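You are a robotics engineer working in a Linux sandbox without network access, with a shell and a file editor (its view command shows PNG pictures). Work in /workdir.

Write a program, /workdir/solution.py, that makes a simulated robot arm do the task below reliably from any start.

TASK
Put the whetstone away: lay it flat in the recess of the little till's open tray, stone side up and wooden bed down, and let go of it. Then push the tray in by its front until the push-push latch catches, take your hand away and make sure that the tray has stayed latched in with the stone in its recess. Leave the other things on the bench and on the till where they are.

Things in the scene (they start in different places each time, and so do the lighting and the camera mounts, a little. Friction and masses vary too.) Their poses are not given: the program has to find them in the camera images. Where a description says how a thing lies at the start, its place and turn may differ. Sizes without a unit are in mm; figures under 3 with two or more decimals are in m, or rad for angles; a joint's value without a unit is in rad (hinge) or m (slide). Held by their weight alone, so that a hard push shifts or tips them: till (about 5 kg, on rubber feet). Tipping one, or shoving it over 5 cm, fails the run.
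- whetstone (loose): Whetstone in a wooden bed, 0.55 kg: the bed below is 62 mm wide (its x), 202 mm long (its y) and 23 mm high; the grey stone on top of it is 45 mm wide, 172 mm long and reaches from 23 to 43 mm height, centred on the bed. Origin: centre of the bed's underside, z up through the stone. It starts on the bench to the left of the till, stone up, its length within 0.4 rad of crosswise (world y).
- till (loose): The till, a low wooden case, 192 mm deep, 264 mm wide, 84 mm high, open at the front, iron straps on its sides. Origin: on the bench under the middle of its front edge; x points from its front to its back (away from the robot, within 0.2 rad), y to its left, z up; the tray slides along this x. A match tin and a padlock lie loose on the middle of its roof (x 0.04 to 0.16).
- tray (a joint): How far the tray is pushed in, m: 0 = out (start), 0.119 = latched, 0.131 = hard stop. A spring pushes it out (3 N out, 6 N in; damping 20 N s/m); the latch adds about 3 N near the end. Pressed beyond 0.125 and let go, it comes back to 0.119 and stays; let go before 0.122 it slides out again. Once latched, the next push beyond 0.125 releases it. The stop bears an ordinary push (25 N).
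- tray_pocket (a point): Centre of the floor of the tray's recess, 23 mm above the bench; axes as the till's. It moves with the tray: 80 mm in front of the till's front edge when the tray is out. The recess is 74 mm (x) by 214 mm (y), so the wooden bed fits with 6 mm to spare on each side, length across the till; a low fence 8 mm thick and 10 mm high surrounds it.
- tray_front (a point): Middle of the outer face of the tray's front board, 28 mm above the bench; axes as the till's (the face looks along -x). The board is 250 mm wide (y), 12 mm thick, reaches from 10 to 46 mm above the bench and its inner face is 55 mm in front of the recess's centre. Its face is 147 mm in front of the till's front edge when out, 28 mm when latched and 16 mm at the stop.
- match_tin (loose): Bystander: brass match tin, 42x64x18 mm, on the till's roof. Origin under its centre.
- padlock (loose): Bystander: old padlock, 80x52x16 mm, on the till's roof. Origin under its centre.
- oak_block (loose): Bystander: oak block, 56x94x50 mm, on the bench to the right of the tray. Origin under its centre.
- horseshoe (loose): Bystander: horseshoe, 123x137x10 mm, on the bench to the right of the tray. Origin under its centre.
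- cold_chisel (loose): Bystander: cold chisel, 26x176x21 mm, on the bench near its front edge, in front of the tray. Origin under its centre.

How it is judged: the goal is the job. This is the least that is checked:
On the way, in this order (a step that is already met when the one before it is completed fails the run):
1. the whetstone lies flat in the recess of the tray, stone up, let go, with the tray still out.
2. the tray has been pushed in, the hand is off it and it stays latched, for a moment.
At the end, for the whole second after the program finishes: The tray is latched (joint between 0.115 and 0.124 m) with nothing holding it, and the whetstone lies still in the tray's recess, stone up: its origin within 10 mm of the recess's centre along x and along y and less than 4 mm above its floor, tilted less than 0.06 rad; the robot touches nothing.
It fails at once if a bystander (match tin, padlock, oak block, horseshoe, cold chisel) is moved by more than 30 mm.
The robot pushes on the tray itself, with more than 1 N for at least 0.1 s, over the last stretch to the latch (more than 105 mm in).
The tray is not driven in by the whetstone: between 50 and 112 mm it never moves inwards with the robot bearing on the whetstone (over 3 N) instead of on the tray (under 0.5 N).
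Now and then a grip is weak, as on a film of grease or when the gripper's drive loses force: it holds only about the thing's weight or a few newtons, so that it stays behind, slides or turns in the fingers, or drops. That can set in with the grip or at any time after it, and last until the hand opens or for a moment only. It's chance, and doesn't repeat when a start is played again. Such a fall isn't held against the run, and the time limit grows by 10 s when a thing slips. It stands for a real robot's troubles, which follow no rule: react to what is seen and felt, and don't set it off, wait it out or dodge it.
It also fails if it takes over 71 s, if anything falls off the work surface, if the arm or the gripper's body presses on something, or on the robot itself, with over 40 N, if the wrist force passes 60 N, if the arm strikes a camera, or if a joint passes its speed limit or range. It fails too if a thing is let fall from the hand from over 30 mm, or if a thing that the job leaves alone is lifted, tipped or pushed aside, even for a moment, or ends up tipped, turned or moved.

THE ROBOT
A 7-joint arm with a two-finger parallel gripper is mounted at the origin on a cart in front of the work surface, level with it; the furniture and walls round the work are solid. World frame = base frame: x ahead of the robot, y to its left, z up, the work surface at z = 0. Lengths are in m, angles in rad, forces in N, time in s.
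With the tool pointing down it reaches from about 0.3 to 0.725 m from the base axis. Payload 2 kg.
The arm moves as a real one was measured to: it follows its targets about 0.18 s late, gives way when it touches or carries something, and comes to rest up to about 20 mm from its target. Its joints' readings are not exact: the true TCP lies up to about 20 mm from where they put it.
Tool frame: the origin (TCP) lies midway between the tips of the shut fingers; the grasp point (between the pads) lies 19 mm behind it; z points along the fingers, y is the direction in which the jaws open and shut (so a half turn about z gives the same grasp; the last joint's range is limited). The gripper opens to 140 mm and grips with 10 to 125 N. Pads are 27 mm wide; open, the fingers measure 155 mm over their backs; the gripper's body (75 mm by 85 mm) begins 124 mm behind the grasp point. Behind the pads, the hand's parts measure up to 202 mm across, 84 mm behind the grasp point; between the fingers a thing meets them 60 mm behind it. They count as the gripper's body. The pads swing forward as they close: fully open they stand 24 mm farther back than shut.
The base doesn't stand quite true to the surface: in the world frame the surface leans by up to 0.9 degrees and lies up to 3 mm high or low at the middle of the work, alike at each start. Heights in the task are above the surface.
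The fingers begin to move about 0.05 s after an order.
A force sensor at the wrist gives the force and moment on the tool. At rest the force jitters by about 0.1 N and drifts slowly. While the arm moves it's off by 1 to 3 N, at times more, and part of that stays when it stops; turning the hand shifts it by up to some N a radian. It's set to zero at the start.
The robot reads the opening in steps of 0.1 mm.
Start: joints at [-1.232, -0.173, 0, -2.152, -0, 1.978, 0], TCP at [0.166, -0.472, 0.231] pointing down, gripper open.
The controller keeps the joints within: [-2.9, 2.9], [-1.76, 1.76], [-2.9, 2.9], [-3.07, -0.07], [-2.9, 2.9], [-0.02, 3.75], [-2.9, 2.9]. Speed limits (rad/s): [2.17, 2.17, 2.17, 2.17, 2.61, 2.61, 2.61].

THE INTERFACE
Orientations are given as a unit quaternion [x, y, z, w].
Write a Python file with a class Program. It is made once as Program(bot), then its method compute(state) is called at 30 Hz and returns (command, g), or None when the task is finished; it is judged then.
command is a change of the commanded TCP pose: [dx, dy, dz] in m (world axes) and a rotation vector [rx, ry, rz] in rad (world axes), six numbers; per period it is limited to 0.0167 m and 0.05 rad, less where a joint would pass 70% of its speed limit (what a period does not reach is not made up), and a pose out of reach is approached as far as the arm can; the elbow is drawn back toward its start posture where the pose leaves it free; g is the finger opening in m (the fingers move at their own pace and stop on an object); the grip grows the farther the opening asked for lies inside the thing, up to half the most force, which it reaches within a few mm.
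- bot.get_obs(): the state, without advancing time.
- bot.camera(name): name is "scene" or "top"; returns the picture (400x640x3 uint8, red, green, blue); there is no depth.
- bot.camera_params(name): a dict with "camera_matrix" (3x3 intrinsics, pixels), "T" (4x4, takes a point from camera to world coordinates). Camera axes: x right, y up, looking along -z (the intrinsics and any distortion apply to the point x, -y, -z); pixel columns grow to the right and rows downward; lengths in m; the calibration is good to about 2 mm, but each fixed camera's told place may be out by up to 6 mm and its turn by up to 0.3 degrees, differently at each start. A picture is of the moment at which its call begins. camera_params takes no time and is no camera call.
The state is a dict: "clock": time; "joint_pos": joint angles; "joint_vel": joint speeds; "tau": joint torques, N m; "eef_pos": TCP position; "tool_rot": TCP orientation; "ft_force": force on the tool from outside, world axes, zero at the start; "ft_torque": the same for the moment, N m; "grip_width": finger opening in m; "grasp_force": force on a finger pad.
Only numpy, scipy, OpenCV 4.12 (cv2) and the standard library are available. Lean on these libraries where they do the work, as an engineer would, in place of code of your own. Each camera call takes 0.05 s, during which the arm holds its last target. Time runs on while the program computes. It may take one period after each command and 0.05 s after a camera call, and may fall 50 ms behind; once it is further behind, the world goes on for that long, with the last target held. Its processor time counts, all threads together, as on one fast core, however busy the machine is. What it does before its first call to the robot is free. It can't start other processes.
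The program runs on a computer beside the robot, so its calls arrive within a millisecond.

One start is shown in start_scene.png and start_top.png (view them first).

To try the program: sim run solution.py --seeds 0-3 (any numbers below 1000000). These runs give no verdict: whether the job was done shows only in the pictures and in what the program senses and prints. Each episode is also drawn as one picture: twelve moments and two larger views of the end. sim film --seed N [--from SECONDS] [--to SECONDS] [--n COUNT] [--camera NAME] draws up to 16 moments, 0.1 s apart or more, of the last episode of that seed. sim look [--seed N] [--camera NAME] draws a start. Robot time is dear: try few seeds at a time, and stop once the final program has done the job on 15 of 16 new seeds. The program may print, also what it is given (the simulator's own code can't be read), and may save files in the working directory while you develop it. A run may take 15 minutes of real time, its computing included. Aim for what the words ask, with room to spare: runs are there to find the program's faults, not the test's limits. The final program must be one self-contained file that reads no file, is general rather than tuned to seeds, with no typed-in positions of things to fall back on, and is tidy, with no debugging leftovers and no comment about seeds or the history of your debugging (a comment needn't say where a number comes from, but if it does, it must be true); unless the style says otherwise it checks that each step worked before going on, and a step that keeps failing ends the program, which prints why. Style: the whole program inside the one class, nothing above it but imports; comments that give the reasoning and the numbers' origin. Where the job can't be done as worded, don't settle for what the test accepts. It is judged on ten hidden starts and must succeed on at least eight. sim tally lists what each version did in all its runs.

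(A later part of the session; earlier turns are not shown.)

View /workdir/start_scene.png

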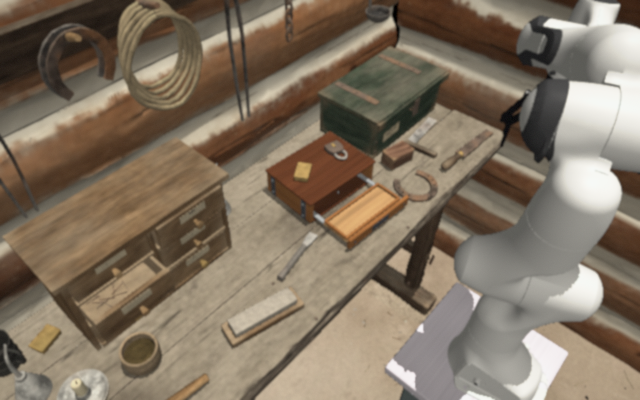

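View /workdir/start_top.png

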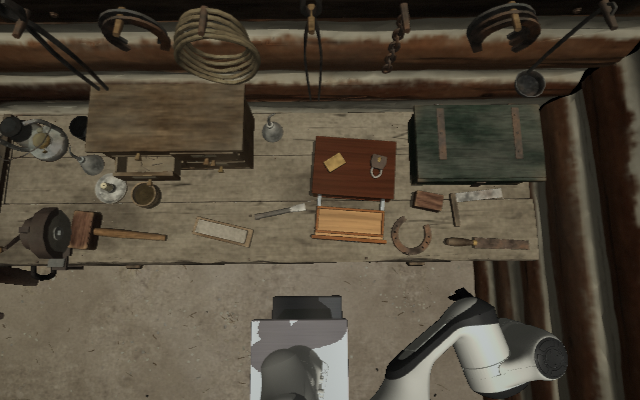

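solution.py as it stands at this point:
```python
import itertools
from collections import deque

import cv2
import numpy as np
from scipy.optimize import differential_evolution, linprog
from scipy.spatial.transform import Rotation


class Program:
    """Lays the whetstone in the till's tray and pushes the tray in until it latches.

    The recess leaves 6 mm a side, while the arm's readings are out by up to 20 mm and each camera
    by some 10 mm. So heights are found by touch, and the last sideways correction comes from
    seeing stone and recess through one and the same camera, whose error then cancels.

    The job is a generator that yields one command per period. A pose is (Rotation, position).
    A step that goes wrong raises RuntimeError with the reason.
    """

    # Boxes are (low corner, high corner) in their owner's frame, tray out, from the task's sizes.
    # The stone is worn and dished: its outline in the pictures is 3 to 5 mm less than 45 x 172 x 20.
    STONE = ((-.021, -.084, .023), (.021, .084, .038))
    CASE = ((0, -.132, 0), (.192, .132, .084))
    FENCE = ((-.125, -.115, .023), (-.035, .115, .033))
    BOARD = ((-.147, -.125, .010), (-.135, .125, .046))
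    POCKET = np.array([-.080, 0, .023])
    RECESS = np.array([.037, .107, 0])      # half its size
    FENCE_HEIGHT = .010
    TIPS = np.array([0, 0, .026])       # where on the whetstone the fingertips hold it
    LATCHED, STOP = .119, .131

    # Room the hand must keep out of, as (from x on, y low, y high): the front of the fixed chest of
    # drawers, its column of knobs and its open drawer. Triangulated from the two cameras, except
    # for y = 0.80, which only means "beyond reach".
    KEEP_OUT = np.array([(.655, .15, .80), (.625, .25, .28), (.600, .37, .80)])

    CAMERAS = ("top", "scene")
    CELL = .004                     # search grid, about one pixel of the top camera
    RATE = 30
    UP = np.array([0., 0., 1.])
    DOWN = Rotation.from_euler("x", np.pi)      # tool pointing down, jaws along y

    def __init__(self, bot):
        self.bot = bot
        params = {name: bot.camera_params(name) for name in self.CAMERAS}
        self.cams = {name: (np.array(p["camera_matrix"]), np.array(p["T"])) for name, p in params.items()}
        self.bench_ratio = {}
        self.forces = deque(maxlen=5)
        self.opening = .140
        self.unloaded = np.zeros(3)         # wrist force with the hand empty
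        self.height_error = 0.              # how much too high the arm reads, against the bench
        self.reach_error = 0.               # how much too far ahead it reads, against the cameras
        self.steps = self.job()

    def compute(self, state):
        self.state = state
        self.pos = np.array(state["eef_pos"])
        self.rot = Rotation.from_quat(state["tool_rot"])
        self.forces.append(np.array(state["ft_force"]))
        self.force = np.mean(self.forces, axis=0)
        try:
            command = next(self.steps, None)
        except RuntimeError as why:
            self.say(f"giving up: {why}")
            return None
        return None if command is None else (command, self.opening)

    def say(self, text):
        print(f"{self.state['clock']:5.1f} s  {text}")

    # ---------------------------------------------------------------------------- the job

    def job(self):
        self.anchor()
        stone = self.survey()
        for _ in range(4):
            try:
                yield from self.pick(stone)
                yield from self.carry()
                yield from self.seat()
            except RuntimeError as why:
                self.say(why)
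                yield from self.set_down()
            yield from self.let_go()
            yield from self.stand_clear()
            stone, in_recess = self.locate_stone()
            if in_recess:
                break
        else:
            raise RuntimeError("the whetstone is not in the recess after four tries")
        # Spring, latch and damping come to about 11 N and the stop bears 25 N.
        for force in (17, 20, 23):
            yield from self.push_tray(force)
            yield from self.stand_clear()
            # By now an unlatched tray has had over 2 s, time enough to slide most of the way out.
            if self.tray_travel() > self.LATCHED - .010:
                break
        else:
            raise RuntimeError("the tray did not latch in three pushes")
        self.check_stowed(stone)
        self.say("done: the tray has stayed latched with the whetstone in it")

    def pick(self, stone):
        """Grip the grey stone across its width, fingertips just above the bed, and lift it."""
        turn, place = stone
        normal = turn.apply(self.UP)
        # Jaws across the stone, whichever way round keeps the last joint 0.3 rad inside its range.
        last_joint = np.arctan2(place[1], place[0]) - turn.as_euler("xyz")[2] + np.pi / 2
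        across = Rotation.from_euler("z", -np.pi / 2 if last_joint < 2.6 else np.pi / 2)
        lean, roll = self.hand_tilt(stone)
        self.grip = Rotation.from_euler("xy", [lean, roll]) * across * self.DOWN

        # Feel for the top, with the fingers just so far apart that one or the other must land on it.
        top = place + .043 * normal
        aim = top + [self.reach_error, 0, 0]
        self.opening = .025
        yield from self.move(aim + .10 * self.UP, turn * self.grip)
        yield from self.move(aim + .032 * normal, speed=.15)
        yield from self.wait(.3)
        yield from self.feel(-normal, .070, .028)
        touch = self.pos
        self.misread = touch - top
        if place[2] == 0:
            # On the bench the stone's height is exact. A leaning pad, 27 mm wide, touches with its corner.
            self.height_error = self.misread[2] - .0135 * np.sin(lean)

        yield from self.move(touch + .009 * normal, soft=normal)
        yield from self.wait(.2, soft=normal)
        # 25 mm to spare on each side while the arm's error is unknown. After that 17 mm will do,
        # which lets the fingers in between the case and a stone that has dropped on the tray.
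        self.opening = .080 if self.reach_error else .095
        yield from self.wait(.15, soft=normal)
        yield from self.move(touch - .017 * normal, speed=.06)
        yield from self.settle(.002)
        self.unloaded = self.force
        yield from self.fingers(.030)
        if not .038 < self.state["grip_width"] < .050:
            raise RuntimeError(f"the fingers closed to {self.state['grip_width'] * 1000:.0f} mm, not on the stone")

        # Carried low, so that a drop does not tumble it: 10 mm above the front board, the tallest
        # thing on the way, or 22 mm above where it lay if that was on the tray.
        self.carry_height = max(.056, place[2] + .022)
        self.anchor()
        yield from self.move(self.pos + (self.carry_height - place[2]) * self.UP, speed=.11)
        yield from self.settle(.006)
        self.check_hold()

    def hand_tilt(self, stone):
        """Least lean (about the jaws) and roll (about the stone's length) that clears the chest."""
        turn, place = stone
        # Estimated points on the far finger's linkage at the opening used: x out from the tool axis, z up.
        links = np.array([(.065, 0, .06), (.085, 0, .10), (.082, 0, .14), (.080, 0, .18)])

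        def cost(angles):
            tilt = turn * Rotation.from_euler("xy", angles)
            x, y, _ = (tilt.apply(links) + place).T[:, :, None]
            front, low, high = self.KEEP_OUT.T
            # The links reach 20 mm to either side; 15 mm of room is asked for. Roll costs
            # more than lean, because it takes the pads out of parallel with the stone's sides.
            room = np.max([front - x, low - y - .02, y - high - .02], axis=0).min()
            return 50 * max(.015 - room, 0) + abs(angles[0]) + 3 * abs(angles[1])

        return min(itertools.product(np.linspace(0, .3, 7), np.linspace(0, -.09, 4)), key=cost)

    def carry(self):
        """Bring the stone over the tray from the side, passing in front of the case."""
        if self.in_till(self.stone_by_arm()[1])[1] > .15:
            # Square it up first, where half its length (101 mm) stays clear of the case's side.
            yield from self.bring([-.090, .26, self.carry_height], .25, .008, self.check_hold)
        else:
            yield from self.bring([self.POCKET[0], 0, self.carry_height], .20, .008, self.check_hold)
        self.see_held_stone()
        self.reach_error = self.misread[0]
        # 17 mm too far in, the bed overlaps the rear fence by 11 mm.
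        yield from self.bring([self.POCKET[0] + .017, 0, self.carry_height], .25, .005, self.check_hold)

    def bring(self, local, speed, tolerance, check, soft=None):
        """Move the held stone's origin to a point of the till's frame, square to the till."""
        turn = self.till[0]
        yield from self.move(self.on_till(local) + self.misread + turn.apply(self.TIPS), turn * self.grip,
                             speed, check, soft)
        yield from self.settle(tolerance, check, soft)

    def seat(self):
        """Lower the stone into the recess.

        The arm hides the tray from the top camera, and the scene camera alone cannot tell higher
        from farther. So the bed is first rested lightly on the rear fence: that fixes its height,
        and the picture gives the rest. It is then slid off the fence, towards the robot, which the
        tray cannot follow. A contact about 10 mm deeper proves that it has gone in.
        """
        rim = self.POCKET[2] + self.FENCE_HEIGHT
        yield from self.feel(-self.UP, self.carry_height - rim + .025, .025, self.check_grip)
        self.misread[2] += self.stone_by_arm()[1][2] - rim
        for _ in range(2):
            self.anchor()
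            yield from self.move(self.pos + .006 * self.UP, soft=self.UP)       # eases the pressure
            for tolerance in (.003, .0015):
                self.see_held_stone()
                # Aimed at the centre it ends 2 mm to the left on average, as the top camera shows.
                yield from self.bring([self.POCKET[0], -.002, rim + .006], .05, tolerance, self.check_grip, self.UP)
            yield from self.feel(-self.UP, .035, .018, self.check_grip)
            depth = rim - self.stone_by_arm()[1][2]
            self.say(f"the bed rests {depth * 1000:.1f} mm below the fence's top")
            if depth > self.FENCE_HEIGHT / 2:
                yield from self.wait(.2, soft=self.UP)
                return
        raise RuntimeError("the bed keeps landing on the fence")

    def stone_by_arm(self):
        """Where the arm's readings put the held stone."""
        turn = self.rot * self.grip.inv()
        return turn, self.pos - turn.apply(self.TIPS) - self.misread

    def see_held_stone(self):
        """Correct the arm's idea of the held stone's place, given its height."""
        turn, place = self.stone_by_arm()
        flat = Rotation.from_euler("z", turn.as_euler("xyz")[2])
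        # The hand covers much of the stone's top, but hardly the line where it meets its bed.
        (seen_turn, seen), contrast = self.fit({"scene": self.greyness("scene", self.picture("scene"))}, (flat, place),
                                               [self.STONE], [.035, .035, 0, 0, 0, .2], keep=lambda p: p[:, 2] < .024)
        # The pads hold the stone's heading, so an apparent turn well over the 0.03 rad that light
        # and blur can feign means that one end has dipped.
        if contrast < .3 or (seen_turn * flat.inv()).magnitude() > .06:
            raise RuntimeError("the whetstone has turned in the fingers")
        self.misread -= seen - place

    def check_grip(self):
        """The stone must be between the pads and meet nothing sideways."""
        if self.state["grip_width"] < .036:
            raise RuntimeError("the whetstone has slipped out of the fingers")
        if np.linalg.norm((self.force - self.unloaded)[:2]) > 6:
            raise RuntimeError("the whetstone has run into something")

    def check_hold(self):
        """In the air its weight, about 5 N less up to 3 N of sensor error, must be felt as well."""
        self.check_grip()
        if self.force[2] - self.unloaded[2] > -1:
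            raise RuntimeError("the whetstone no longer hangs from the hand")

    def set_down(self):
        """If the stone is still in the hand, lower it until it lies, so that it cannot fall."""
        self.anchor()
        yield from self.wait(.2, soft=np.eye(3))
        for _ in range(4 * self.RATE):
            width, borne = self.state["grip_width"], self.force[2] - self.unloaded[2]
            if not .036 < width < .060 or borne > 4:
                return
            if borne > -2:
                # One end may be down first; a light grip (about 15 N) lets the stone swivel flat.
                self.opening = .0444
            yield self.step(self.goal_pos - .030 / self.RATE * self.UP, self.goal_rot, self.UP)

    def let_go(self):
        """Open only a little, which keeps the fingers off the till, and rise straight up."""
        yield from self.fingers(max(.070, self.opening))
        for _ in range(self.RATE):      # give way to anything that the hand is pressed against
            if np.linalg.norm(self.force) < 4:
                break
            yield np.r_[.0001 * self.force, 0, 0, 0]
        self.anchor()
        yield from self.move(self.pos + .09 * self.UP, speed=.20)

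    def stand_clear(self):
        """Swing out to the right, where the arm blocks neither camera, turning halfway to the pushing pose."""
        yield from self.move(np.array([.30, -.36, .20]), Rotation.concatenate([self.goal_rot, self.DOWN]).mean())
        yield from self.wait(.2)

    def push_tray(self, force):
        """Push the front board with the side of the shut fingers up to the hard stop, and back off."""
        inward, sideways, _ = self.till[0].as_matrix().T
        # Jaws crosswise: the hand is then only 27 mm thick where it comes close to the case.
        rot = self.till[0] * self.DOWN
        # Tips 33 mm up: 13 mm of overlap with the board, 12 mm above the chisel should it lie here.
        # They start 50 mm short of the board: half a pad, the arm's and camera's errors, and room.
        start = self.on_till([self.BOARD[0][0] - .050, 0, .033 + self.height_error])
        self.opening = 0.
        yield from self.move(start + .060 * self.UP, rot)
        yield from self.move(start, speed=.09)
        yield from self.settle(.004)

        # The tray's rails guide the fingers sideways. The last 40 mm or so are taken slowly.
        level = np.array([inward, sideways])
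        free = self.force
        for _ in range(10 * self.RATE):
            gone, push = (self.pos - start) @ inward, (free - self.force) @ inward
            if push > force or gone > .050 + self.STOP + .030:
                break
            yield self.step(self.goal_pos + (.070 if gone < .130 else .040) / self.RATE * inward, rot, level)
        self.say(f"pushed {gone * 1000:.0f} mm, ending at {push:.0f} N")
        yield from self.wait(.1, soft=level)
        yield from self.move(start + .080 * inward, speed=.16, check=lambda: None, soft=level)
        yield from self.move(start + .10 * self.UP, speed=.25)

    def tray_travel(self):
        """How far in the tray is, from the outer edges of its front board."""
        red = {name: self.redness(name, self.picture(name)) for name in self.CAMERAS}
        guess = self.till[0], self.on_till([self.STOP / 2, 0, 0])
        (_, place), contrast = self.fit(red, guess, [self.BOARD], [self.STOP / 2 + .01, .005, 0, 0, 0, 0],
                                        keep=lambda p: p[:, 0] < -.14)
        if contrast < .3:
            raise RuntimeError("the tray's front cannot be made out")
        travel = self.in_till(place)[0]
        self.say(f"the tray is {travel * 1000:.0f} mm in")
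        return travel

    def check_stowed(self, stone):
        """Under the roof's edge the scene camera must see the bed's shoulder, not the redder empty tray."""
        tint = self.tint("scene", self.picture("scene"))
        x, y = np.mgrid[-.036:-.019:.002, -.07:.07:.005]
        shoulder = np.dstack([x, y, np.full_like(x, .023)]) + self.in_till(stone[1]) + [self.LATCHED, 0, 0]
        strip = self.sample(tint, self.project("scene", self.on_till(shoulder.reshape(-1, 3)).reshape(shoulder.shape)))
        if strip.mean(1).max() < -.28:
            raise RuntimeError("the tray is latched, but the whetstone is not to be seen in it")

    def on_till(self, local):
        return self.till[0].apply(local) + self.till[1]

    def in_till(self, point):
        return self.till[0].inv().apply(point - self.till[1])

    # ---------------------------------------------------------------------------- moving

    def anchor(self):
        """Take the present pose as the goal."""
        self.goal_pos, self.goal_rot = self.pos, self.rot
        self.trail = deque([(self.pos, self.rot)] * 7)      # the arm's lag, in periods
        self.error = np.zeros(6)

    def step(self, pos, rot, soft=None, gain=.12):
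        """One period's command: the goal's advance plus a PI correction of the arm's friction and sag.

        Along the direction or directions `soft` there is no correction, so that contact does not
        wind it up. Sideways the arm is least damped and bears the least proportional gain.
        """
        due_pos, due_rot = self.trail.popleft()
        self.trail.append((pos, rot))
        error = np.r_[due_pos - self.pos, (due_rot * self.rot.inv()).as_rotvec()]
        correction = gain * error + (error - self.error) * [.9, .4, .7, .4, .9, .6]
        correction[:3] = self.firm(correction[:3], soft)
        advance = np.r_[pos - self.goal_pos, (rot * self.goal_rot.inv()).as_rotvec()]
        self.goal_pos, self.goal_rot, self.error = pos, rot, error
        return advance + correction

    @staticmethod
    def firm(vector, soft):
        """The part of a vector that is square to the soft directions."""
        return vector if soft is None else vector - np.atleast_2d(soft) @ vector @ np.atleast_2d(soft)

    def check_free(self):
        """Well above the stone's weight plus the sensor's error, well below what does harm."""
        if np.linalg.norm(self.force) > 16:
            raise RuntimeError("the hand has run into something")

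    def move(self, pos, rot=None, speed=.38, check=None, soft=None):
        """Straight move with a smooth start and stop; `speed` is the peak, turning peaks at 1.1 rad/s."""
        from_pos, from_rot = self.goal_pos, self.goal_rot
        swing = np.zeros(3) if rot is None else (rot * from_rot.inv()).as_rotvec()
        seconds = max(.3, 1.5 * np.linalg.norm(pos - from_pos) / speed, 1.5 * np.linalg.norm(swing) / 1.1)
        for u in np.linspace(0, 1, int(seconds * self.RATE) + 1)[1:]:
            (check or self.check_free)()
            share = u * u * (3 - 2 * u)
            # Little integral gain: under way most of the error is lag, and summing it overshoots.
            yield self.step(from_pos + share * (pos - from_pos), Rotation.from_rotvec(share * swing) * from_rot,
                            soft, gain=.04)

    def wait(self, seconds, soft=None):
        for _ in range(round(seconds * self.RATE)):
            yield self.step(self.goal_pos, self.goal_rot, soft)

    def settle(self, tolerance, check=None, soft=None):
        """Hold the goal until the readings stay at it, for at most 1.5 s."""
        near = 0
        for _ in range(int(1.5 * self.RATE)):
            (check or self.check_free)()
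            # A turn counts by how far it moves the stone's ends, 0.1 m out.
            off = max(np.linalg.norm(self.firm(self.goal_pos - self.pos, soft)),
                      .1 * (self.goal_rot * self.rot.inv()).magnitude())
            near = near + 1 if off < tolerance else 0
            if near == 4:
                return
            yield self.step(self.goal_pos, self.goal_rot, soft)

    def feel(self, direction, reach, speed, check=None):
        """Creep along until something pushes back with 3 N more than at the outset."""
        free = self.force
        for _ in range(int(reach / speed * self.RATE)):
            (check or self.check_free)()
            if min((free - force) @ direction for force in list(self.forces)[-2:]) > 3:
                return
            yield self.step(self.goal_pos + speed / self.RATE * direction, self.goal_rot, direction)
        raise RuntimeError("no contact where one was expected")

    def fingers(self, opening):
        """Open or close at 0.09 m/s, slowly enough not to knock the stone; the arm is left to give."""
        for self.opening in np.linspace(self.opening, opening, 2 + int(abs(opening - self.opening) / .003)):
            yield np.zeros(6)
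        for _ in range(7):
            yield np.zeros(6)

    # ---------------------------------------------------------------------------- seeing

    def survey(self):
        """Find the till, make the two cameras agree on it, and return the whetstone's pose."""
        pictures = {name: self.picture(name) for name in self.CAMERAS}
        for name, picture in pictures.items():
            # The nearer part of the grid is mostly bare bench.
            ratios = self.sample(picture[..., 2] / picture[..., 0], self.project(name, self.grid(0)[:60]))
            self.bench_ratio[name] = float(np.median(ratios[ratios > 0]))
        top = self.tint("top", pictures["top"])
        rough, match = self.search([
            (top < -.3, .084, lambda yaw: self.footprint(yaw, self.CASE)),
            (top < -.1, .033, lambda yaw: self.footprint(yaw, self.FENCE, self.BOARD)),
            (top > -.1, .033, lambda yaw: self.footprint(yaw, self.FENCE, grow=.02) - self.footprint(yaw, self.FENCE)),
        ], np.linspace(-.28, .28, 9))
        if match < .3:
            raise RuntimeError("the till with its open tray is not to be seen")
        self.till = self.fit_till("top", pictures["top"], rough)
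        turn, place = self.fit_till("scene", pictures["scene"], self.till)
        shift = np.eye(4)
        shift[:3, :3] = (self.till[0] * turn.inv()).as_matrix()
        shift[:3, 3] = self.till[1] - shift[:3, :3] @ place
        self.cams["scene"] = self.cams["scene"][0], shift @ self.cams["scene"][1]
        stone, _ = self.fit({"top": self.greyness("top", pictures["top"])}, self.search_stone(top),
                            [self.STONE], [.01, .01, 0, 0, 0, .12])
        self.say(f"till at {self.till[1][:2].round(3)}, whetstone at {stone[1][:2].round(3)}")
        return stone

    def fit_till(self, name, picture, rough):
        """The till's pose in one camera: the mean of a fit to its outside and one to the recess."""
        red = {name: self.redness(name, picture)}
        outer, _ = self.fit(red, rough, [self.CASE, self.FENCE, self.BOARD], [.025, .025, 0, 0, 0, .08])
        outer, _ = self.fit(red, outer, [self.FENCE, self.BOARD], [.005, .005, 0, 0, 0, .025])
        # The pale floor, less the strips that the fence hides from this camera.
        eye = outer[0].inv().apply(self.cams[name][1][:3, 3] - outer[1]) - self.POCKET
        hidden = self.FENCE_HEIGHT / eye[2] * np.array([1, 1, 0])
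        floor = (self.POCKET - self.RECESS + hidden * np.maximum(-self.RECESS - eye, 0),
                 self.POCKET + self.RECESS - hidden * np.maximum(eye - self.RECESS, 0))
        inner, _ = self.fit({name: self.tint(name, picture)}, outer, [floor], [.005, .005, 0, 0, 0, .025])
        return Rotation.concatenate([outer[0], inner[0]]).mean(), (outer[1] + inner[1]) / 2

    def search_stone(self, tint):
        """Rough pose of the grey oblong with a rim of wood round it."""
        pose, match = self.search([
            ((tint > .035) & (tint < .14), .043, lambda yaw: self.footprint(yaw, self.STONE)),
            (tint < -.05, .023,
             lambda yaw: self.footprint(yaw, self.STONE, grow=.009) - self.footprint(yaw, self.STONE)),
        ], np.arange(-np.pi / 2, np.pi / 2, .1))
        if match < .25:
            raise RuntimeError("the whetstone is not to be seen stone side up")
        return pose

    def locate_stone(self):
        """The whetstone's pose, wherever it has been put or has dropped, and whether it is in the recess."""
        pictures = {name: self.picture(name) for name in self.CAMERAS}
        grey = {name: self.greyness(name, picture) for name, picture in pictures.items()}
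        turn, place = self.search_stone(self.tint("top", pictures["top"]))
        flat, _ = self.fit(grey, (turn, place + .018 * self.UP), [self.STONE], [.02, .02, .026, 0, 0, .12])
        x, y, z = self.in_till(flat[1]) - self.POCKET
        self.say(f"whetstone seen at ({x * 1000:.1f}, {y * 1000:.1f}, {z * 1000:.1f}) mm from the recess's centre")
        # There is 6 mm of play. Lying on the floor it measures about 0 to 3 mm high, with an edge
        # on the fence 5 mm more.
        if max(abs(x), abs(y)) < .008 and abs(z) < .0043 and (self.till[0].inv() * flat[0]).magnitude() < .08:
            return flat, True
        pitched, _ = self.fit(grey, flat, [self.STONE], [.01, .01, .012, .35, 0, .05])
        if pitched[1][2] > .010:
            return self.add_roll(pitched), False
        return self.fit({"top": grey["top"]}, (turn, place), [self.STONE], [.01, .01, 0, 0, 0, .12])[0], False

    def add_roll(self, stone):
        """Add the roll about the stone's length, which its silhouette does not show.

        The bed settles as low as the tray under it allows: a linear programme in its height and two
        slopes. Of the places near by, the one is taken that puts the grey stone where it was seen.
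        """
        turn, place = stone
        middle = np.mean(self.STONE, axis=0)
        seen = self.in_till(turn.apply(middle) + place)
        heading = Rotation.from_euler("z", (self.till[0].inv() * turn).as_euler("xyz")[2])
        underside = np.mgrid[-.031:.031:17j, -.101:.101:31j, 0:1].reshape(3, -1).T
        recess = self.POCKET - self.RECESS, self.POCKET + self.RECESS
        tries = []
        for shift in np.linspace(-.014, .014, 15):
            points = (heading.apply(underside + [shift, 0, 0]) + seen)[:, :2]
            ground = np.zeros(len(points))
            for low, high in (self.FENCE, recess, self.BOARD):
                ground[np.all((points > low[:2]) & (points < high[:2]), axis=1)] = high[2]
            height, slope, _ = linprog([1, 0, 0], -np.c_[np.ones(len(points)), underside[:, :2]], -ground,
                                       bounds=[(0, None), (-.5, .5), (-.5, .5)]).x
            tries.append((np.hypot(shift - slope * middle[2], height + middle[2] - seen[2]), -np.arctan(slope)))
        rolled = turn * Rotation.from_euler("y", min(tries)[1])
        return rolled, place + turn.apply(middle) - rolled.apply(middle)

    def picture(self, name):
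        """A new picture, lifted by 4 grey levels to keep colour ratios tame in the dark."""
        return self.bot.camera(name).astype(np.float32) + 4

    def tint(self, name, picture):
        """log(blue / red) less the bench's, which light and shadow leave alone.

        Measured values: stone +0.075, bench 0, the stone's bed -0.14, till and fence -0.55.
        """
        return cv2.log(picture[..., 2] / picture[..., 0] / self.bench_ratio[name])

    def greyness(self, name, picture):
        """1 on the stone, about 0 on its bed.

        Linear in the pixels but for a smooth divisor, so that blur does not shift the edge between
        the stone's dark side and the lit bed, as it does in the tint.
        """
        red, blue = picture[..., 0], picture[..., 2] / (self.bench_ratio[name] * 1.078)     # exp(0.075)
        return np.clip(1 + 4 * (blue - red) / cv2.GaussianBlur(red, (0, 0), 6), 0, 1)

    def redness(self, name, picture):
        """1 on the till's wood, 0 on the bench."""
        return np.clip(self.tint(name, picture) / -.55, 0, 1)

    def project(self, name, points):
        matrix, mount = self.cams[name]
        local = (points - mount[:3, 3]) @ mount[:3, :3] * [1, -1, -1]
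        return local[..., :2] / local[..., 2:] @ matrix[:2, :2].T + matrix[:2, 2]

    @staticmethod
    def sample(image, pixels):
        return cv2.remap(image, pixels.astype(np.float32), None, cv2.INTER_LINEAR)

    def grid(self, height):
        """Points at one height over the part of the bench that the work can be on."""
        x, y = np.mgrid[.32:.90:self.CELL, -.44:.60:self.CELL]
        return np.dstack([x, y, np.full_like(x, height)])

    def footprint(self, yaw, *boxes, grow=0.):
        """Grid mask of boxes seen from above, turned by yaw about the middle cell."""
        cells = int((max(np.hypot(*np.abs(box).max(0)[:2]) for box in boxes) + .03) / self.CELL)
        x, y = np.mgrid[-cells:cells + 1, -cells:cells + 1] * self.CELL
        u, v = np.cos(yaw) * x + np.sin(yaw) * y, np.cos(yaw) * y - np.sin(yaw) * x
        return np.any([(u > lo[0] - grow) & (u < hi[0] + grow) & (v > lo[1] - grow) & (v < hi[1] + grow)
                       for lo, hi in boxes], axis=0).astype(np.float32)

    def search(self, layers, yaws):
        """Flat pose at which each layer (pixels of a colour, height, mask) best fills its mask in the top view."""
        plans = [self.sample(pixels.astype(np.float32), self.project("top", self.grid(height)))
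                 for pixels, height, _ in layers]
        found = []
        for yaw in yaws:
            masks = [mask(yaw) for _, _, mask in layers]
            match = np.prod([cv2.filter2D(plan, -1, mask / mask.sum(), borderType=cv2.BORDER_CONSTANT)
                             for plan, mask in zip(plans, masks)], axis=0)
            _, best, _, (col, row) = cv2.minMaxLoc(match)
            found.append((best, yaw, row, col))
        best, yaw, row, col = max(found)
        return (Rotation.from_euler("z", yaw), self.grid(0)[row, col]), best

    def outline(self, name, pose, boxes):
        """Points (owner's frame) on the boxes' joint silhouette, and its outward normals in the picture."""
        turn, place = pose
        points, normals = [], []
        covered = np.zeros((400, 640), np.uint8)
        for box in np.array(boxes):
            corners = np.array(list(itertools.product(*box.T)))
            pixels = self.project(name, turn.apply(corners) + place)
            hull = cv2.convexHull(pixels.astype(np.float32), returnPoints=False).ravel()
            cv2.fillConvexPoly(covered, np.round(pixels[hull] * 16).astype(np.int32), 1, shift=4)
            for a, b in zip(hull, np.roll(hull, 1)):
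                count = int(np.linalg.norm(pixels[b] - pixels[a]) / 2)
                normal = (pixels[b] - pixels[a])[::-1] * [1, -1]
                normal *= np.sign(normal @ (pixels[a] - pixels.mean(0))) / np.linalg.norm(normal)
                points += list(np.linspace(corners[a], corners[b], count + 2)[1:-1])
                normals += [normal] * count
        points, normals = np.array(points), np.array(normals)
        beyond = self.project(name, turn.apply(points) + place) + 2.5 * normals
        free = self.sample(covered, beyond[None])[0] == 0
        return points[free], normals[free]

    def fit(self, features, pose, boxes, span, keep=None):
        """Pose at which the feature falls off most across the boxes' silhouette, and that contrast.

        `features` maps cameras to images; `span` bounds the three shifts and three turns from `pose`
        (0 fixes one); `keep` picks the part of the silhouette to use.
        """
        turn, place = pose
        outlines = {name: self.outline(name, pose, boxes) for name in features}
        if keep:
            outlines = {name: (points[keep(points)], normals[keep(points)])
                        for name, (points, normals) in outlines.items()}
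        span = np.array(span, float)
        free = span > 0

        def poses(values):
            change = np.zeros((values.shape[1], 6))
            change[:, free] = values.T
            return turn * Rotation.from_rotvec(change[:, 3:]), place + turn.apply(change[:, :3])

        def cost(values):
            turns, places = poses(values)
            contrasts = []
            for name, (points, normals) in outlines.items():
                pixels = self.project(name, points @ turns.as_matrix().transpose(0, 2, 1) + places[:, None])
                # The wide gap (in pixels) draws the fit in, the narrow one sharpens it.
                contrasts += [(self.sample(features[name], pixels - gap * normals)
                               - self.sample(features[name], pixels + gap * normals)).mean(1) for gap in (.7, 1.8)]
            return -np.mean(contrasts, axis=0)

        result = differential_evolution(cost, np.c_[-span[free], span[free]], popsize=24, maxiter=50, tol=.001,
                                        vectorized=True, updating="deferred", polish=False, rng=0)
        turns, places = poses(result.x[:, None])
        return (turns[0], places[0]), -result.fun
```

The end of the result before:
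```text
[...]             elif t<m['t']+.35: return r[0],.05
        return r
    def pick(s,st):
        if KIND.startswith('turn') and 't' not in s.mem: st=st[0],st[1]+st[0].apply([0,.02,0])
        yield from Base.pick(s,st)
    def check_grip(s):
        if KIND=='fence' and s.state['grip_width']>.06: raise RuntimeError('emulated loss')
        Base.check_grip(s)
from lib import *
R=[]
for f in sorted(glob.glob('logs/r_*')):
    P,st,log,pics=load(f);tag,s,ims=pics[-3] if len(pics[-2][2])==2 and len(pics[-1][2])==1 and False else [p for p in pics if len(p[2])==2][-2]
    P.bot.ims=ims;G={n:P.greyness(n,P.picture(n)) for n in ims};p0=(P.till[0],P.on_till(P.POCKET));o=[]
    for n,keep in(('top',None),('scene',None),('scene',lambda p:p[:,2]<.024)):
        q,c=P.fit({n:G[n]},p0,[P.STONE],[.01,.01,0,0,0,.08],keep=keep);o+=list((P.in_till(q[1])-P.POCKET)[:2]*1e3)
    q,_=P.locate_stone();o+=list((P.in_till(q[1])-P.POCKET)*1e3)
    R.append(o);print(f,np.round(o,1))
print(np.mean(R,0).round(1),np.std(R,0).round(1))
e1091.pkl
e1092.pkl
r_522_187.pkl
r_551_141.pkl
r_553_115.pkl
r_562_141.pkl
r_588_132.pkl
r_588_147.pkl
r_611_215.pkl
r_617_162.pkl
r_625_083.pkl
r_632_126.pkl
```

```bash
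cd /workdir && python3 - <<'E'
s=open('solution.py').read()
def rep(a,b):
    global s
    assert s.count(a)==1,a; s=s.replace(a,b)
rep('''                yield from self.seat()
            except RuntimeError as why:
                self.say(why)
''','''                yield from self.seat()
                seated = True
            except RuntimeError as why:
                self.say(why)
                seated = False
''')
rep("stone, in_recess = self.locate_stone()","stone, in_recess = self.locate_stone(seated)")
rep('''            if depth > self.FENCE_HEIGHT / 2:
''','''            # With one end still on the fence, the middle can sink by half the fence's height.
            if depth > .7 * self.FENCE_HEIGHT:
''')
rep('''    def locate_stone(self):
        """The whetstone's pose, wherever it has been put or has dropped, and whether it is in the recess."""
''','''    def locate_stone(self, seated):
        """The whetstone's pose, wherever it has been put or has dropped, and whether it is in the recess.

        `seated` says that the bed was felt to reach the recess's floor.
        """
''')
rep('''        # There is 6 mm of play. Lying on the floor it measures about 0 to 3 mm high, with an edge
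        # on the fence 5 mm more.
        if max(abs(x), abs(y)) < .008 and abs(z) < .0043 and (self.till[0].inv() * flat[0]).magnitude() < .08:
''','''        # There is 6 mm of play. The height is good to about 3.5 mm and an edge on the fence adds 5 mm,
        # so the pictures alone prove it only under 1.5 mm; in doubt the stone is laid in afresh.
        highest = .007 if seated else .0015
        if max(abs(x), abs(y)) < .008 and -.008 < z < highest and (self.till[0].inv() * flat[0]).magnitude() < .08:
''')
open('solution.py','w').write(s)
E
awk 'length>120' solution.py
cat > f3.py <<'E'
    def seat(s):
        yield from Base.seat(s)
        if 'x' not in s.mem:
            s.mem['x']=1; raise RuntimeError('emulated: no touch proof')
E
cat solution.py devtail.py f3.py > dev.py; sim run dev.py --seeds 103,101
```

```text
seed 103: ran (70.88 s, 1.0 s of it while the program computed)
  peaks (forces smoothed over 0.04 s; joint_speed as a share of its limit): {'wrist_N': 9.15, 'joint_speed': 0.59}
  printed:
      0.0 s  till at [ 0.653 -0.159], whetstone at [0.53  0.274]
      0.0 s  tilt [ 0.   -0.03] yaw 0.21
     17.8 s  the bed rests 10.4 mm below the fence's top
     18.0 s  emulated: no touch proof
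     21.4 s  whetstone seen at (-0.7, 0.9, 4.1) mm from the recess's centre
     21.4 s  tilt [0. 0.] yaw 0.00
     34.7 s  the bed rests 3.2 mm below the fence's top
     37.9 s  the bed rests 3.1 mm below the fence's top
     37.9 s  the bed keeps landing on the fence
     42.2 s  whetstone seen at (2.4, -2.9, 2.7) mm from the recess's centre
     42.2 s  tilt [0. 0.] yaw -0.02
     55.4 s  the bed rests 9.6 mm below the fence's top
     58.5 s  whetstone seen at (-5.1, 4.2, 7.3) mm from the recess's centre
     58.5 s  tilt [0. 0.] yaw 0.01
    logs/r_652_158.pkl
seed 101: ran (31.76 s, 0.33 s of it while the program computed)
  peaks (forces smoothed over 0.04 s; joint_speed as a share of its limit): {'wrist_N': 22.11, 'joint_speed': 0.59}
  printed:
      0.0 s  till at [ 0.636 -0.172], whetstone at [0.567 0.312]
      0.0 s  tilt [ 0.   -0.06] yaw -0.03
     17.0 s  the bed rests 11.4 mm below the fence's top
     17.2 s  emulated: no touch proof
     20.6 s  whetstone seen at (-1.5, 1.3, 1.4) mm from the recess's centre
     26.9 s  pushed 172 mm, ending at 17 N
     30.3 s  the tray is 121 mm in
     30.3 s  done: the tray has stayed latched with the whetstone in it
    logs/r_636_171.pkl
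seed 101 drawn, picture: /workdir/pics/film_34_101.png
seed 103 drawn, picture: /workdir/pics/film_34_103.png
2 run
```

```bash
cd /workdir && cat dump.py lib.py; python3 dump.py logs/r_652_158.pkl 24 40 6
```

```bash
cd /workdir && sim film --seed 103 --from 26 --to 41 --n 12 --camera scene
```

```text
import pickle,sys,numpy as np
np.set_printoptions(precision=1,suppress=True,linewidth=220,formatter={'float':lambda x:'%6.1f'%x})
log,pics,cams=pickle.load(open(sys.argv[1],'rb'))[:3]
a,b,k=float(sys.argv[2]),float(sys.argv[3]),int(sys.argv[4])
for s in [s for s in log if a<=s['clock']<=b][::k]:
    print('%5.2f %-7s'%(s['clock'],s['tag'][:7]),s['eef_pos']*1e3,'err',(s['ref']-s['eef_pos'])*1e3,'c-p',(s['cmd']-s['eef_pos'])*1e3,'r',s['rerr']*1e3,'F',s['ft_force'],'M',s['ft_torque']*10,'%.1f %.0f'%(s['grip_width']*1e3,s['grasp_force']))
import pickle,glob,time,sys
exec(open('solution.py').read())
np.set_printoptions(precision=3,suppress=True,linewidth=200)
class Bot:
    def __init__(s,cams): s.c=cams
    def camera(s,n): return s.ims[n]
    def camera_params(s,n): return {'camera_matrix':s.c[n][0],'T':s.c[n][1]}
def load(f):
    log,pics,cams=pickle.load(open(f,'rb'))[:3];P=Program(Bot(cams));P.state={'clock':0};P.bot.ims=pics[0][2];P.say=lambda t:0
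    st=P.survey();return P,st,log,pics
def draw(P,n,im,items,c,half=(45,45),k=7):
    if im.ndim==2: im=cv2.cvtColor(np.clip(im*255,0,255).astype('u1'),8)
    u,v=P.project(n,c).astype(int);o=np.array([u-half[1],v-half[0]])
    cr=cv2.resize(cv2.getRectSubPix(im,(2*half[1]+1,2*half[0]+1),(float(u),float(v)))[...,::-1],None,fx=k,fy=k,interpolation=cv2.INTER_CUBIC)
    for pose,boxes in items:
        p,_=P.outline(n,pose,boxes)
        for q in P.project(n,pose[0].apply(p)+pose[1]): cv2.circle(cr,tuple(np.round((q-o+.5)*k-.5).astype(int).tolist()),1,(0,0,255),-1)
    return cr
def rl(im,s,n):
    f=im.astype('f4')+4;u=f.copy()
    for _ in range(n): u*=cv2.GaussianBlur(f/cv2.GaussianBlur(u,(0,0),s),(0,0),s)
    return u-4
24.02 pic.wai [ 585.0 -155.4   95.4] err [   2.1   -1.8    5.7] c-p [   4.9   -3.2   12.3] r [ -16.1  -15.6   -1.6] F [  -0.2   -0.1   -1.9] M [  -0.0   -4.6   -0.1] 25.0 0
24.22 pic.fee [ 589.1 -156.6   99.0] err [  -2.7   -0.6   -1.6] c-p [  -3.5   -2.4    7.0] r [  -8.7   -3.1    0.2] F [   0.0    0.4   -0.2] M [  -0.1   -4.5   -0.1] 25.0 0
24.42 pic.fee [ 589.4 -157.9  103.2] err [  -3.8    0.7  -11.3] c-p [  -6.2   -0.4   -2.4] r [  -1.7    1.1    0.1] F [  -0.2   -0.3   -0.1] M [  -0.0   -4.3    0.0] 25.0 0
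24.62 pic.fee [ 585.9 -157.2   98.6] err [  -1.2    0.1  -12.2] c-p [  -1.4   -1.0   -3.6] r [  -0.5   -4.6   -0.0] F [   0.0   -0.2   -0.6] M [   0.1   -4.2    0.1] 25.0 0
24.82 pic.fee [ 585.4 -157.5   92.8] err [  -1.6    0.4  -11.9] c-p [  -1.8   -0.5   -3.3] r [   1.8   -0.4   -0.4] F [  -0.3    0.3    0.0] M [   0.1   -4.2    0.0] 25.0 0
25.02 pic.fee [ 583.5 -157.7   88.4] err [  -0.6    0.7  -13.1] c-p [   1.0    0.1   -4.8] r [   2.9   -1.4   -0.2] F [  -0.5    0.0   -0.1] M [   0.1   -4.1   -0.0] 25.0 0
25.22 pic.fee [ 582.6 -157.7   84.6] err [  -0.6    0.8  -14.8] c-p [   2.3    0.7   -6.7] r [   4.2    0.1   -0.5] F [  -0.3    0.1   -0.1] M [   0.2   -4.2   -0.0] 25.0 0
25.42 pic.fee [ 581.8 -157.7   80.4] err [  -0.6    0.8  -16.1] c-p [   3.8    1.2   -8.3] r [   4.8   -0.3   -0.7] F [  -0.0    0.0    0.3] M [   0.3   -4.2   -0.1] 25.0 0
25.62 pic.mov [ 582.1 -157.9   76.1] err [  -1.6    1.0  -15.6] c-p [   2.8    2.0   -7.8] r [   5.1   -0.4   -0.8] F [  -1.7    0.9    6.0] M [   2.0    4.7   -0.2] 25.0 2
25.82 pic.mov [ 582.1 -158.0   76.3] err [   1.0    0.1    5.5] c-p [   5.4    1.4   13.4] r [   5.6   -0.3   -0.9] F [  -1.8    1.2    4.5] M [   3.2    3.9   -0.4] 25.0 2
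26.02 pic.wai [ 585.3 -159.6   79.5] err [  -1.8    1.6    5.5] c-p [  -0.3    4.0   13.8] r [   8.3    6.7    0.1] F [  -0.2    0.8   -0.4] M [   0.3   -4.1   -0.1] 25.0 0
26.22 pic.wai [ 588.2 -161.2   84.2] err [  -4.7    3.2    0.8] c-p [  -8.4    8.2    9.9] r [  10.8   14.1    1.4] F [  -0.1    0.1    0.4] M [   0.2   -4.4    0.1] 34.9 0
26.42 pic.mov [ 584.4 -159.3   84.7] err [  -1.9    1.4   -5.8] c-p [  -2.8    6.2    3.1] r [   6.3    3.9    3.0] F [  -0.2   -0.1   -0.2] M [   0.4   -3.7   -0.0] 79.6 0
26.62 pic.mov [ 584.4 -158.7   84.5] err [  -3.8    0.9  -17.3] c-p [  -5.6    5.7  -11.7] r [   5.2    3.8    3.8] F [   0.2   -0.1    0.4] M [   0.1   -4.3    0.1] 80.0 0
26.82 pic.mov [ 578.3 -157.7   77.3] err [   1.1   -0.1  -17.7] c-p [   3.1    4.4  -16.8] r [   1.6  -10.1    5.0] F [  -0.3   -0.2    1.0] M [   0.1   -3.9    0.1] 80.0 0
27.02 pic.set [ 577.7 -157.3   63.1] err [   1.7   -0.5   -3.7] c-p [   4.7    3.6   -2.4] r [   0.3   -8.3    5.4] F [  -0.2    0.2   -0.6] M [   0.3   -4.4   -0.1] 80.0 0
27.22 pic.fin [ 578.6 -157.6   59.2] err [   0.8   -0.2    0.2] c-p [   3.5    3.7    3.3] r [   0.7   -5.7    5.4] F [   0.0    0.0    0.1] M [   0.1   -4.4   -0.0] 80.0 0
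27.42 pic.fin [ 578.9 -157.7   59.2] err [   0.4   -0.1    0.2] c-p [   3.2    3.9    3.2] r [   0.9   -4.8    5.7] F [   0.0    0.1   -0.7] M [   0.2   -4.5    0.0] 66.5 0
27.62 pic.fin [ 578.9 -157.7   59.2] err [   0.4   -0.0    0.1] c-p [   3.2    3.9    3.2] r [   1.1   -4.8    6.0] F [  -6.7    1.1    3.5] M [   1.2   17.8    0.0] 49.0 2
27.82 pic.fin [ 579.1 -157.9   60.0] err [   0.2    0.2   -0.7] c-p [   3.0    4.1    2.4] r [   1.2   -3.5    7.0] F [  -0.5   -0.0    0.0] M [   0.6   -1.4   -0.2] 42.6 61
28.02 pic.mov [ 579.1 -157.9   60.0] err [   0.0    0.0    0.7] c-p [   3.0    4.1    3.1] r [   0.0    0.0    0.0] F [  -0.6   -0.0    0.2] M [   0.7   -1.5   -0.1] 42.6 61
28.22 pic.mov [ 579.2 -157.9   60.1] err [  -0.0    0.0   20.1] c-p [   2.9    4.1   22.5] r [   0.2    0.1    0.1] F [  -0.6   -0.1   -1.9] M [   0.3   -3.0    0.0] 42.6 61
28.42 pic.set [ 580.7 -158.0   63.2] err [  -1.5    0.0   25.7] c-p [  -0.3    4.1   40.8] r [   0.6    5.4    1.0] F [  -0.0    0.5   -6.8] M [   1.2   -6.8   -0.2] 42.6 61
28.62 pic.set [ 581.0 -158.4   79.7] err [  -1.9    0.5    9.2] c-p [  -2.3    4.9   31.8] r [   1.9    8.3    2.7] F [   0.3   -0.1   -5.7] M [   0.7   -7.1    0.0] 42.6 61
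28.82 car.mov [ 581.9 -158.2   96.1] err [  -2.3    0.1   -7.3] c-p [  -4.7    4.7    3.9] r [   1.4  -30.7   -0.1] F [  -0.2    0.3   -2.8] M [   0.7   -6.5    0.0] 42.6 61
29.02 car.mov [ 583.3 -157.2   90.1] err [  -2.6   -1.2   -1.5] c-p [  -6.7    2.9   12.6] r [  -9.4 -133.9   -6.2] F [   0.5    0.4   -4.9] M [   1.4   -4.8   -0.2] 42.6 61
29.22 car.set [ 587.7 -159.1   81.9] err [  -7.0    0.7    6.7] c-p [ -20.0    5.6   29.9] r [  -3.2  -46.1   -4.9] F [   0.7   -0.4   -5.9] M [   0.6   -4.4    0.1] 42.6 61
29.47 car.mov [ 572.7 -157.6   96.3] err [  12.4   -1.1   -7.7] c-p [  12.8    3.2    6.4] r [  -0.7    8.5    0.9] F [  -1.0   -0.6   -4.2] M [   0.7    1.0   -0.1] 42.6 61
29.67 car.mov [ 573.6 -157.1   98.3] err [  23.9   -2.6   -9.7] c-p [  27.6    1.2    0.6] r [   0.2   11.6   -0.3] F [  -0.8    0.0   -4.2] M [   1.4    1.5   -0.1] 42.6 61
29.87 car.set [ 587.4 -157.9   89.9] err [  10.1   -1.7   -1.3] c-p [  21.4    0.7   11.3] r [  -0.3   10.5   -4.9] F [   0.1    0.1   -5.0] M [   1.3   -0.5   -0.0] 42.6 61
30.07 sea.fee [ 599.9 -159.9   86.6] err [  -2.5    0.3    1.1] c-p [  -0.6    3.1   16.8] r [  -0.2   11.2   -7.1] F [   1.1   -0.4   -5.6] M [   1.1   -2.5    0.1] 42.6 61
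30.27 sea.fee [ 599.5 -159.8   87.6] err [  -2.1    0.1   -4.9] c-p [  -1.7    3.1   10.8] r [  -2.1    4.2   -7.1] F [  -0.2    0.1   -5.8] M [   1.3   -0.8   -0.0] 42.6 61
30.47 sea.fee [ 599.1 -159.7   87.4] err [  -1.7    0.0   -9.7] c-p [  -2.3    3.1    6.0] r [  -2.4    3.2   -7.1] F [   0.1   -0.2   -5.0] M [   1.0   -1.2    0.1] 42.6 61
30.67 sea.fee [ 597.2 -159.2   84.8] err [   0.2   -0.5  -12.1] c-p [   0.8    2.2    3.6] r [  -3.7   -1.5   -5.8] F [   0.0   -0.0   -5.0] M [   0.9   -1.2    0.0] 42.6 61
30.87 sea.fee [ 594.5 -158.5   80.0] err [   2.9   -1.2  -12.3] c-p [   7.3    0.5    3.4] r [  -5.9   -9.7   -2.0] F [   0.0   -0.2   -4.7] M [   0.9   -1.4   -0.0] 42.6 61
31.07 sea.fee [ 594.7 -158.5   75.6] err [   2.7   -1.2  -12.8] c-p [   9.3   -0.4    2.8] r [  -6.0  -10.1   -0.5] F [  -0.0   -0.0   -4.4] M [   0.9   -1.3    0.0] 42.6 61
31.27 sea.fee [ 596.9 -159.1   70.5] err [   0.5   -0.5  -12.8] c-p [   5.8   -0.0    2.9] r [  -3.9   -2.4    0.2] F [   0.3    0.5   -4.5] M [   0.9   -1.5   -0.1] 42.6 61
31.47 sea.mov [ 596.5 -159.0   68.3] err [  -0.0    0.0    1.6] c-p [   7.0   -0.4    4.1] r [   0.0    0.0    0.1] F [  -1.8    0.6    0.5] M [   2.7    4.7    0.2] 42.6 61
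31.67 sea.mov [ 596.5 -159.0   68.3] err [  -0.0    0.0    6.0] c-p [   7.0   -0.4    8.6] r [   0.0    0.0    0.1] F [  -1.8    0.6    0.6] M [   2.7    4.8    0.2] 42.6 61
31.92 sea.mov [ 596.5 -159.0   68.4] err [  -6.2    0.2    6.0] c-p [   0.7   -0.3    8.5] r [  -1.4   -1.1    0.3] F [  -1.6    0.5   -0.3] M [   2.5    4.4    0.2] 42.6 61
32.12 sea.mov [ 596.3 -159.0   68.3] err [ -15.6    0.3    6.0] c-p [ -13.0   -0.1    8.5] r [  -3.1   -0.7    0.7] F [   0.2    0.0   -0.9] M [   1.6   -0.9    0.3] 42.6 61
32.32 sea.set [ 590.5 -158.2   67.3] err [ -11.6   -0.3    7.1] c-p [ -16.8   -1.0    9.6] r [  -1.5    4.8    2.0] F [   0.4    0.1   -2.8] M [   1.7   -2.8    0.1] 42.6 61
32.52 sea.set [ 577.5 -157.0   65.2] err [   1.4   -1.5    9.2] c-p [   3.0   -3.5   11.7] r [  -2.8   -4.8    5.0] F [  -0.4    0.4   -4.5] M [   1.7   -0.7   -0.1] 42.6 61
32.77 sea.mov [ 576.9 -157.3   65.2] err [   2.1   -1.1    9.1] c-p [   4.7   -3.3   11.7] r [  -1.0   -0.5    4.8] F [   0.0    0.1   -4.4] M [   2.1   -0.6    0.0] 42.6 61
32.97 sea.set [ 576.9 -157.3   65.2] err [   2.2   -1.0    9.1] c-p [   5.9   -3.7   11.7] r [  -0.9   -0.5    4.8] F [   0.1    0.1   -4.3] M [   2.5   -1.0   -0.0] 42.6 61
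33.17 sea.set [ 576.9 -157.4   65.2] err [   2.2   -0.9    9.1] c-p [   7.6   -4.3   11.7] r [  -0.6   -0.6    4.5] F [   0.1    0.1   -4.3] M [   2.5   -1.0   -0.0] 42.6 61
33.37 sea.set [ 577.0 -157.6   65.3] err [   2.1   -0.7    9.1] c-p [   9.0   -4.6   11.6] r [   0.1   -0.4    3.9] F [   0.1    0.3   -4.2] M [   2.7   -0.8   -0.1] 42.6 61
33.57 sea.set [ 577.0 -157.7   65.3] err [   2.1   -0.6    9.1] c-p [  10.4   -4.9   11.6] r [   0.4   -0.3    3.7] F [   0.0    0.3   -4.1] M [   2.6   -0.5    0.0] 42.6 61
33.77 sea.set [ 577.1 -157.7   65.3] err [   2.1   -0.6    9.1] c-p [  11.9   -5.3   11.6] r [   0.5   -0.2    3.6] F [  -0.1    0.2   -4.0] M [   2.7   -0.4    0.0] 42.6 61
33.97 sea.set [ 577.3 -157.9   65.5] err [   1.8   -0.4    8.8] c-p [  12.8   -5.5   11.4] r [   1.0    0.2    3.2] F [  -0.1    0.2   -4.8] M [   1.8   -0.7    0.1] 42.6 61
34.17 sea.set [ 577.8 -158.1   65.9] err [   1.3   -0.2    8.4] c-p [  12.9   -5.3   11.0] r [   1.7    1.1    2.8] F [  -0.0   -0.0   -4.9] M [   1.1   -1.0    0.0] 42.6 61
34.37 sea.fee [ 578.3 -158.3   66.3] err [   0.8   -0.0    4.4] c-p [  12.6   -5.1    7.0] r [   2.0    2.0    2.8] F [   0.2    0.1   -4.8] M [   1.2   -1.2   -0.0] 42.6 61
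34.57 sea.fee [ 578.3 -158.3   65.2] err [   0.8   -0.0    2.0] c-p [  13.3   -5.2    4.5] r [   1.6    0.4    2.8] F [  -1.6    0.0   -1.1] M [   2.4    4.9    0.4] 42.6 61
34.77 sea.mov [ 578.4 -158.3   65.1] err [   0.0   -0.0    1.6] c-p [  13.3   -5.1    4.3] r [  -0.0   -0.0   -0.1] F [  -1.0    0.3   -0.4] M [   3.5    2.9    0.4] 42.6 61
34.97 sea.mov [ 578.6 -158.3   65.2] err [  -0.1    0.0    5.9] c-p [  13.0   -5.1    8.7] r [   0.1    0.2   -0.3] F [  -0.7    0.2   -2.4] M [   3.0    1.9    0.4] 42.6 61
35.22 sea.mov [ 579.1 -158.5   65.5] err [   0.1    0.1    8.0] c-p [  12.6   -4.9   10.7] r [   1.5    1.5    1.6] F [  -0.3    0.1   -3.9] M [   2.2    0.3    0.3] 42.6 61
35.42 sea.set [ 580.3 -158.8   66.2] err [  -0.8    0.4    8.1] c-p [  10.8   -4.4   10.9] r [   2.4    3.4    1.2] F [   0.3    0.1   -5.1] M [   1.2   -1.0    0.0] 42.6 61
35.67 sea.mov [ 581.4 -159.1   66.6] err [  -2.1    0.3    7.7] c-p [   8.4   -4.2   10.5] r [   2.8    4.7    0.2] F [  -0.2    0.0   -5.0] M [   1.3   -0.9    0.0] 42.6 61
35.87 sea.set [ 581.3 -159.1   66.3] err [  -2.1    0.2    8.0] c-p [   7.4   -4.2   10.8] r [   2.7    4.3   -0.4] F [  -0.1   -0.1   -5.1] M [   1.2   -0.9    0.1] 42.6 61
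36.07 sea.set [ 581.3 -159.1   66.3] err [  -2.1    0.2    8.0] c-p [   5.8   -4.1   10.8] r [   2.6    4.3   -0.6] F [  -0.1   -0.0   -5.1] M [   1.3   -1.0   -0.0] 42.6 61
36.27 sea.set [ 581.2 -159.1   66.3] err [  -2.1    0.2    8.0] c-p [   4.3   -4.0   10.8] r [   2.6    4.3   -0.8] F [  -0.2   -0.1   -5.1] M [   1.2   -0.9   -0.0] 42.6 61
36.47 sea.set [ 581.2 -159.2   66.3] err [  -2.1    0.3    8.0] c-p [   2.8   -3.6   10.8] r [   2.7    4.3   -0.8] F [  -0.2    0.1   -4.9] M [   1.3   -0.9    0.0] 42.6 61
36.67 sea.set [ 581.1 -159.7   66.3] err [  -1.9    0.8    8.1] c-p [   1.6   -2.5   10.8] r [   2.6    4.2   -0.5] F [  -0.3    0.0   -5.2] M [   1.2   -0.9    0.0] 42.6 61
36.87 sea.set [ 581.0 -159.9   66.2] err [  -1.9    1.0    8.1] c-p [   0.4   -1.5   10.9] r [   2.6    4.1   -0.4] F [  -0.4    0.1   -5.2] M [   1.3   -0.9   -0.1] 42.6 61
37.07 sea.set [ 580.8 -159.8   66.2] err [  -1.6    0.9    8.2] c-p [  -0.4   -0.9   10.9] r [   2.4    3.4   -0.4] F [  -0.2    0.1   -5.0] M [   1.3   -1.0   -0.0] 42.6 61
37.27 sea.fee [ 580.0 -159.6   66.0] err [  -0.9    0.7    7.8] c-p [   0.1   -0.6   10.5] r [   1.9    1.4   -0.4] F [  -0.2    0.2   -4.6] M [   1.3   -1.0   -0.1] 42.6 61
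37.47 sea.fee [ 580.0 -159.6   65.9] err [  -0.8    0.7    4.3] c-p [  -0.3   -0.1    7.0] r [   1.8    1.2   -0.4] F [  -0.2    0.1   -4.4] M [   1.2   -1.2   -0.1] 42.6 61
37.67 sea.fee [ 579.7 -159.6   65.4] err [  -0.6    0.7    1.1] c-p [  -0.4    0.4    3.9] r [   1.6    0.4   -0.4] F [  -0.1    0.1   -2.8] M [   2.2   -1.7   -0.1] 42.6 61
37.87 set.wai [ 579.7 -159.6   65.3] err [   0.0    0.0    0.0] c-p [  -0.7    0.8    1.0] r [   0.0    0.0    0.0] F [  -0.0   -0.1   -1.2] M [   2.0   -2.2    0.0] 42.6 61
38.07 set.set [ 579.7 -159.6   65.2] err [   0.0   -0.0   -1.0] c-p [  -0.6    0.8    0.1] r [  -0.0   -0.1   -0.0] F [  -0.1   -0.1   -0.5] M [   2.1   -2.2    0.0] 42.6 62
38.27 set.set [ 579.4 -159.5   64.7] err [   0.2   -0.0   -6.5] c-p [  -0.1    0.7   -5.4] r [  -0.2   -0.9   -0.1] F [  -0.5    0.4    1.6] M [   2.6   -1.3   -0.1] 44.7 32
38.47 set.set [ 579.4 -159.5   64.6] err [   0.3   -0.1  -12.3] c-p [   0.2    0.7  -11.3] r [  -0.3   -1.1   -0.1] F [  -0.8    0.4    3.9] M [   3.1   -0.5   -0.1] 44.7 33
38.67 let.fin [ 578.6 -159.3   62.8] err [   1.1   -0.3  -10.5] c-p [   1.0    0.5   -9.5] r [  -1.1   -3.9   -0.2] F [  -0.1    0.1    0.6] M [   0.5   -0.3    0.0] 51.8 0
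38.87 let.fin [ 576.5 -159.4   60.3] err [   3.2   -0.2   -8.0] c-p [   3.1    0.5   -7.0] r [  -2.4   -8.8    0.4] F [  -6.2    0.5    4.4] M [   1.0   17.0   -0.0] 68.7 2
39.07 let.let [ 576.1 -159.4   60.0] err [   3.6   -0.2   -7.7] c-p [   3.1    0.6   -6.2] r [  -2.5   -9.4    0.5] F [  -3.3    0.6    5.0] M [   2.0    8.0    0.1] 70.0 3
39.27 let.let [ 576.1 -159.4   60.0] err [   3.6   -0.2   -7.7] c-p [   1.1    0.9   -3.1] r [  -2.6   -9.4    0.5] F [  -3.4    0.6    5.1] M [   2.2    8.4    0.1] 70.0 3
39.47 let.let [ 576.1 -159.4   60.0] err [   3.6   -0.2   -7.7] c-p [  -0.9    1.3   -0.1] r [  -2.5   -9.4    0.5] F [  -3.3    0.5    5.1] M [   2.1    8.3    0.2] 70.0 3
39.67 let.let [ 576.2 -159.4   60.1] err [   3.5   -0.2   -7.8] c-p [  -2.9    1.6    2.7] r [  -2.5   -9.2    0.5] F [  -3.3    0.6    3.7] M [   2.3    8.7    0.2] 70.0 2
39.87 let.let [ 575.5 -159.4   60.2] err [   4.2   -0.2   -7.9] c-p [  -4.2    1.9    4.7] r [  -2.6   -9.6    0.8] F [  -2.9    0.5    2.6] M [   1.7    8.1    0.1] 70.0 2
```

```text
picture: /workdir/pics/part_1_103.png
```

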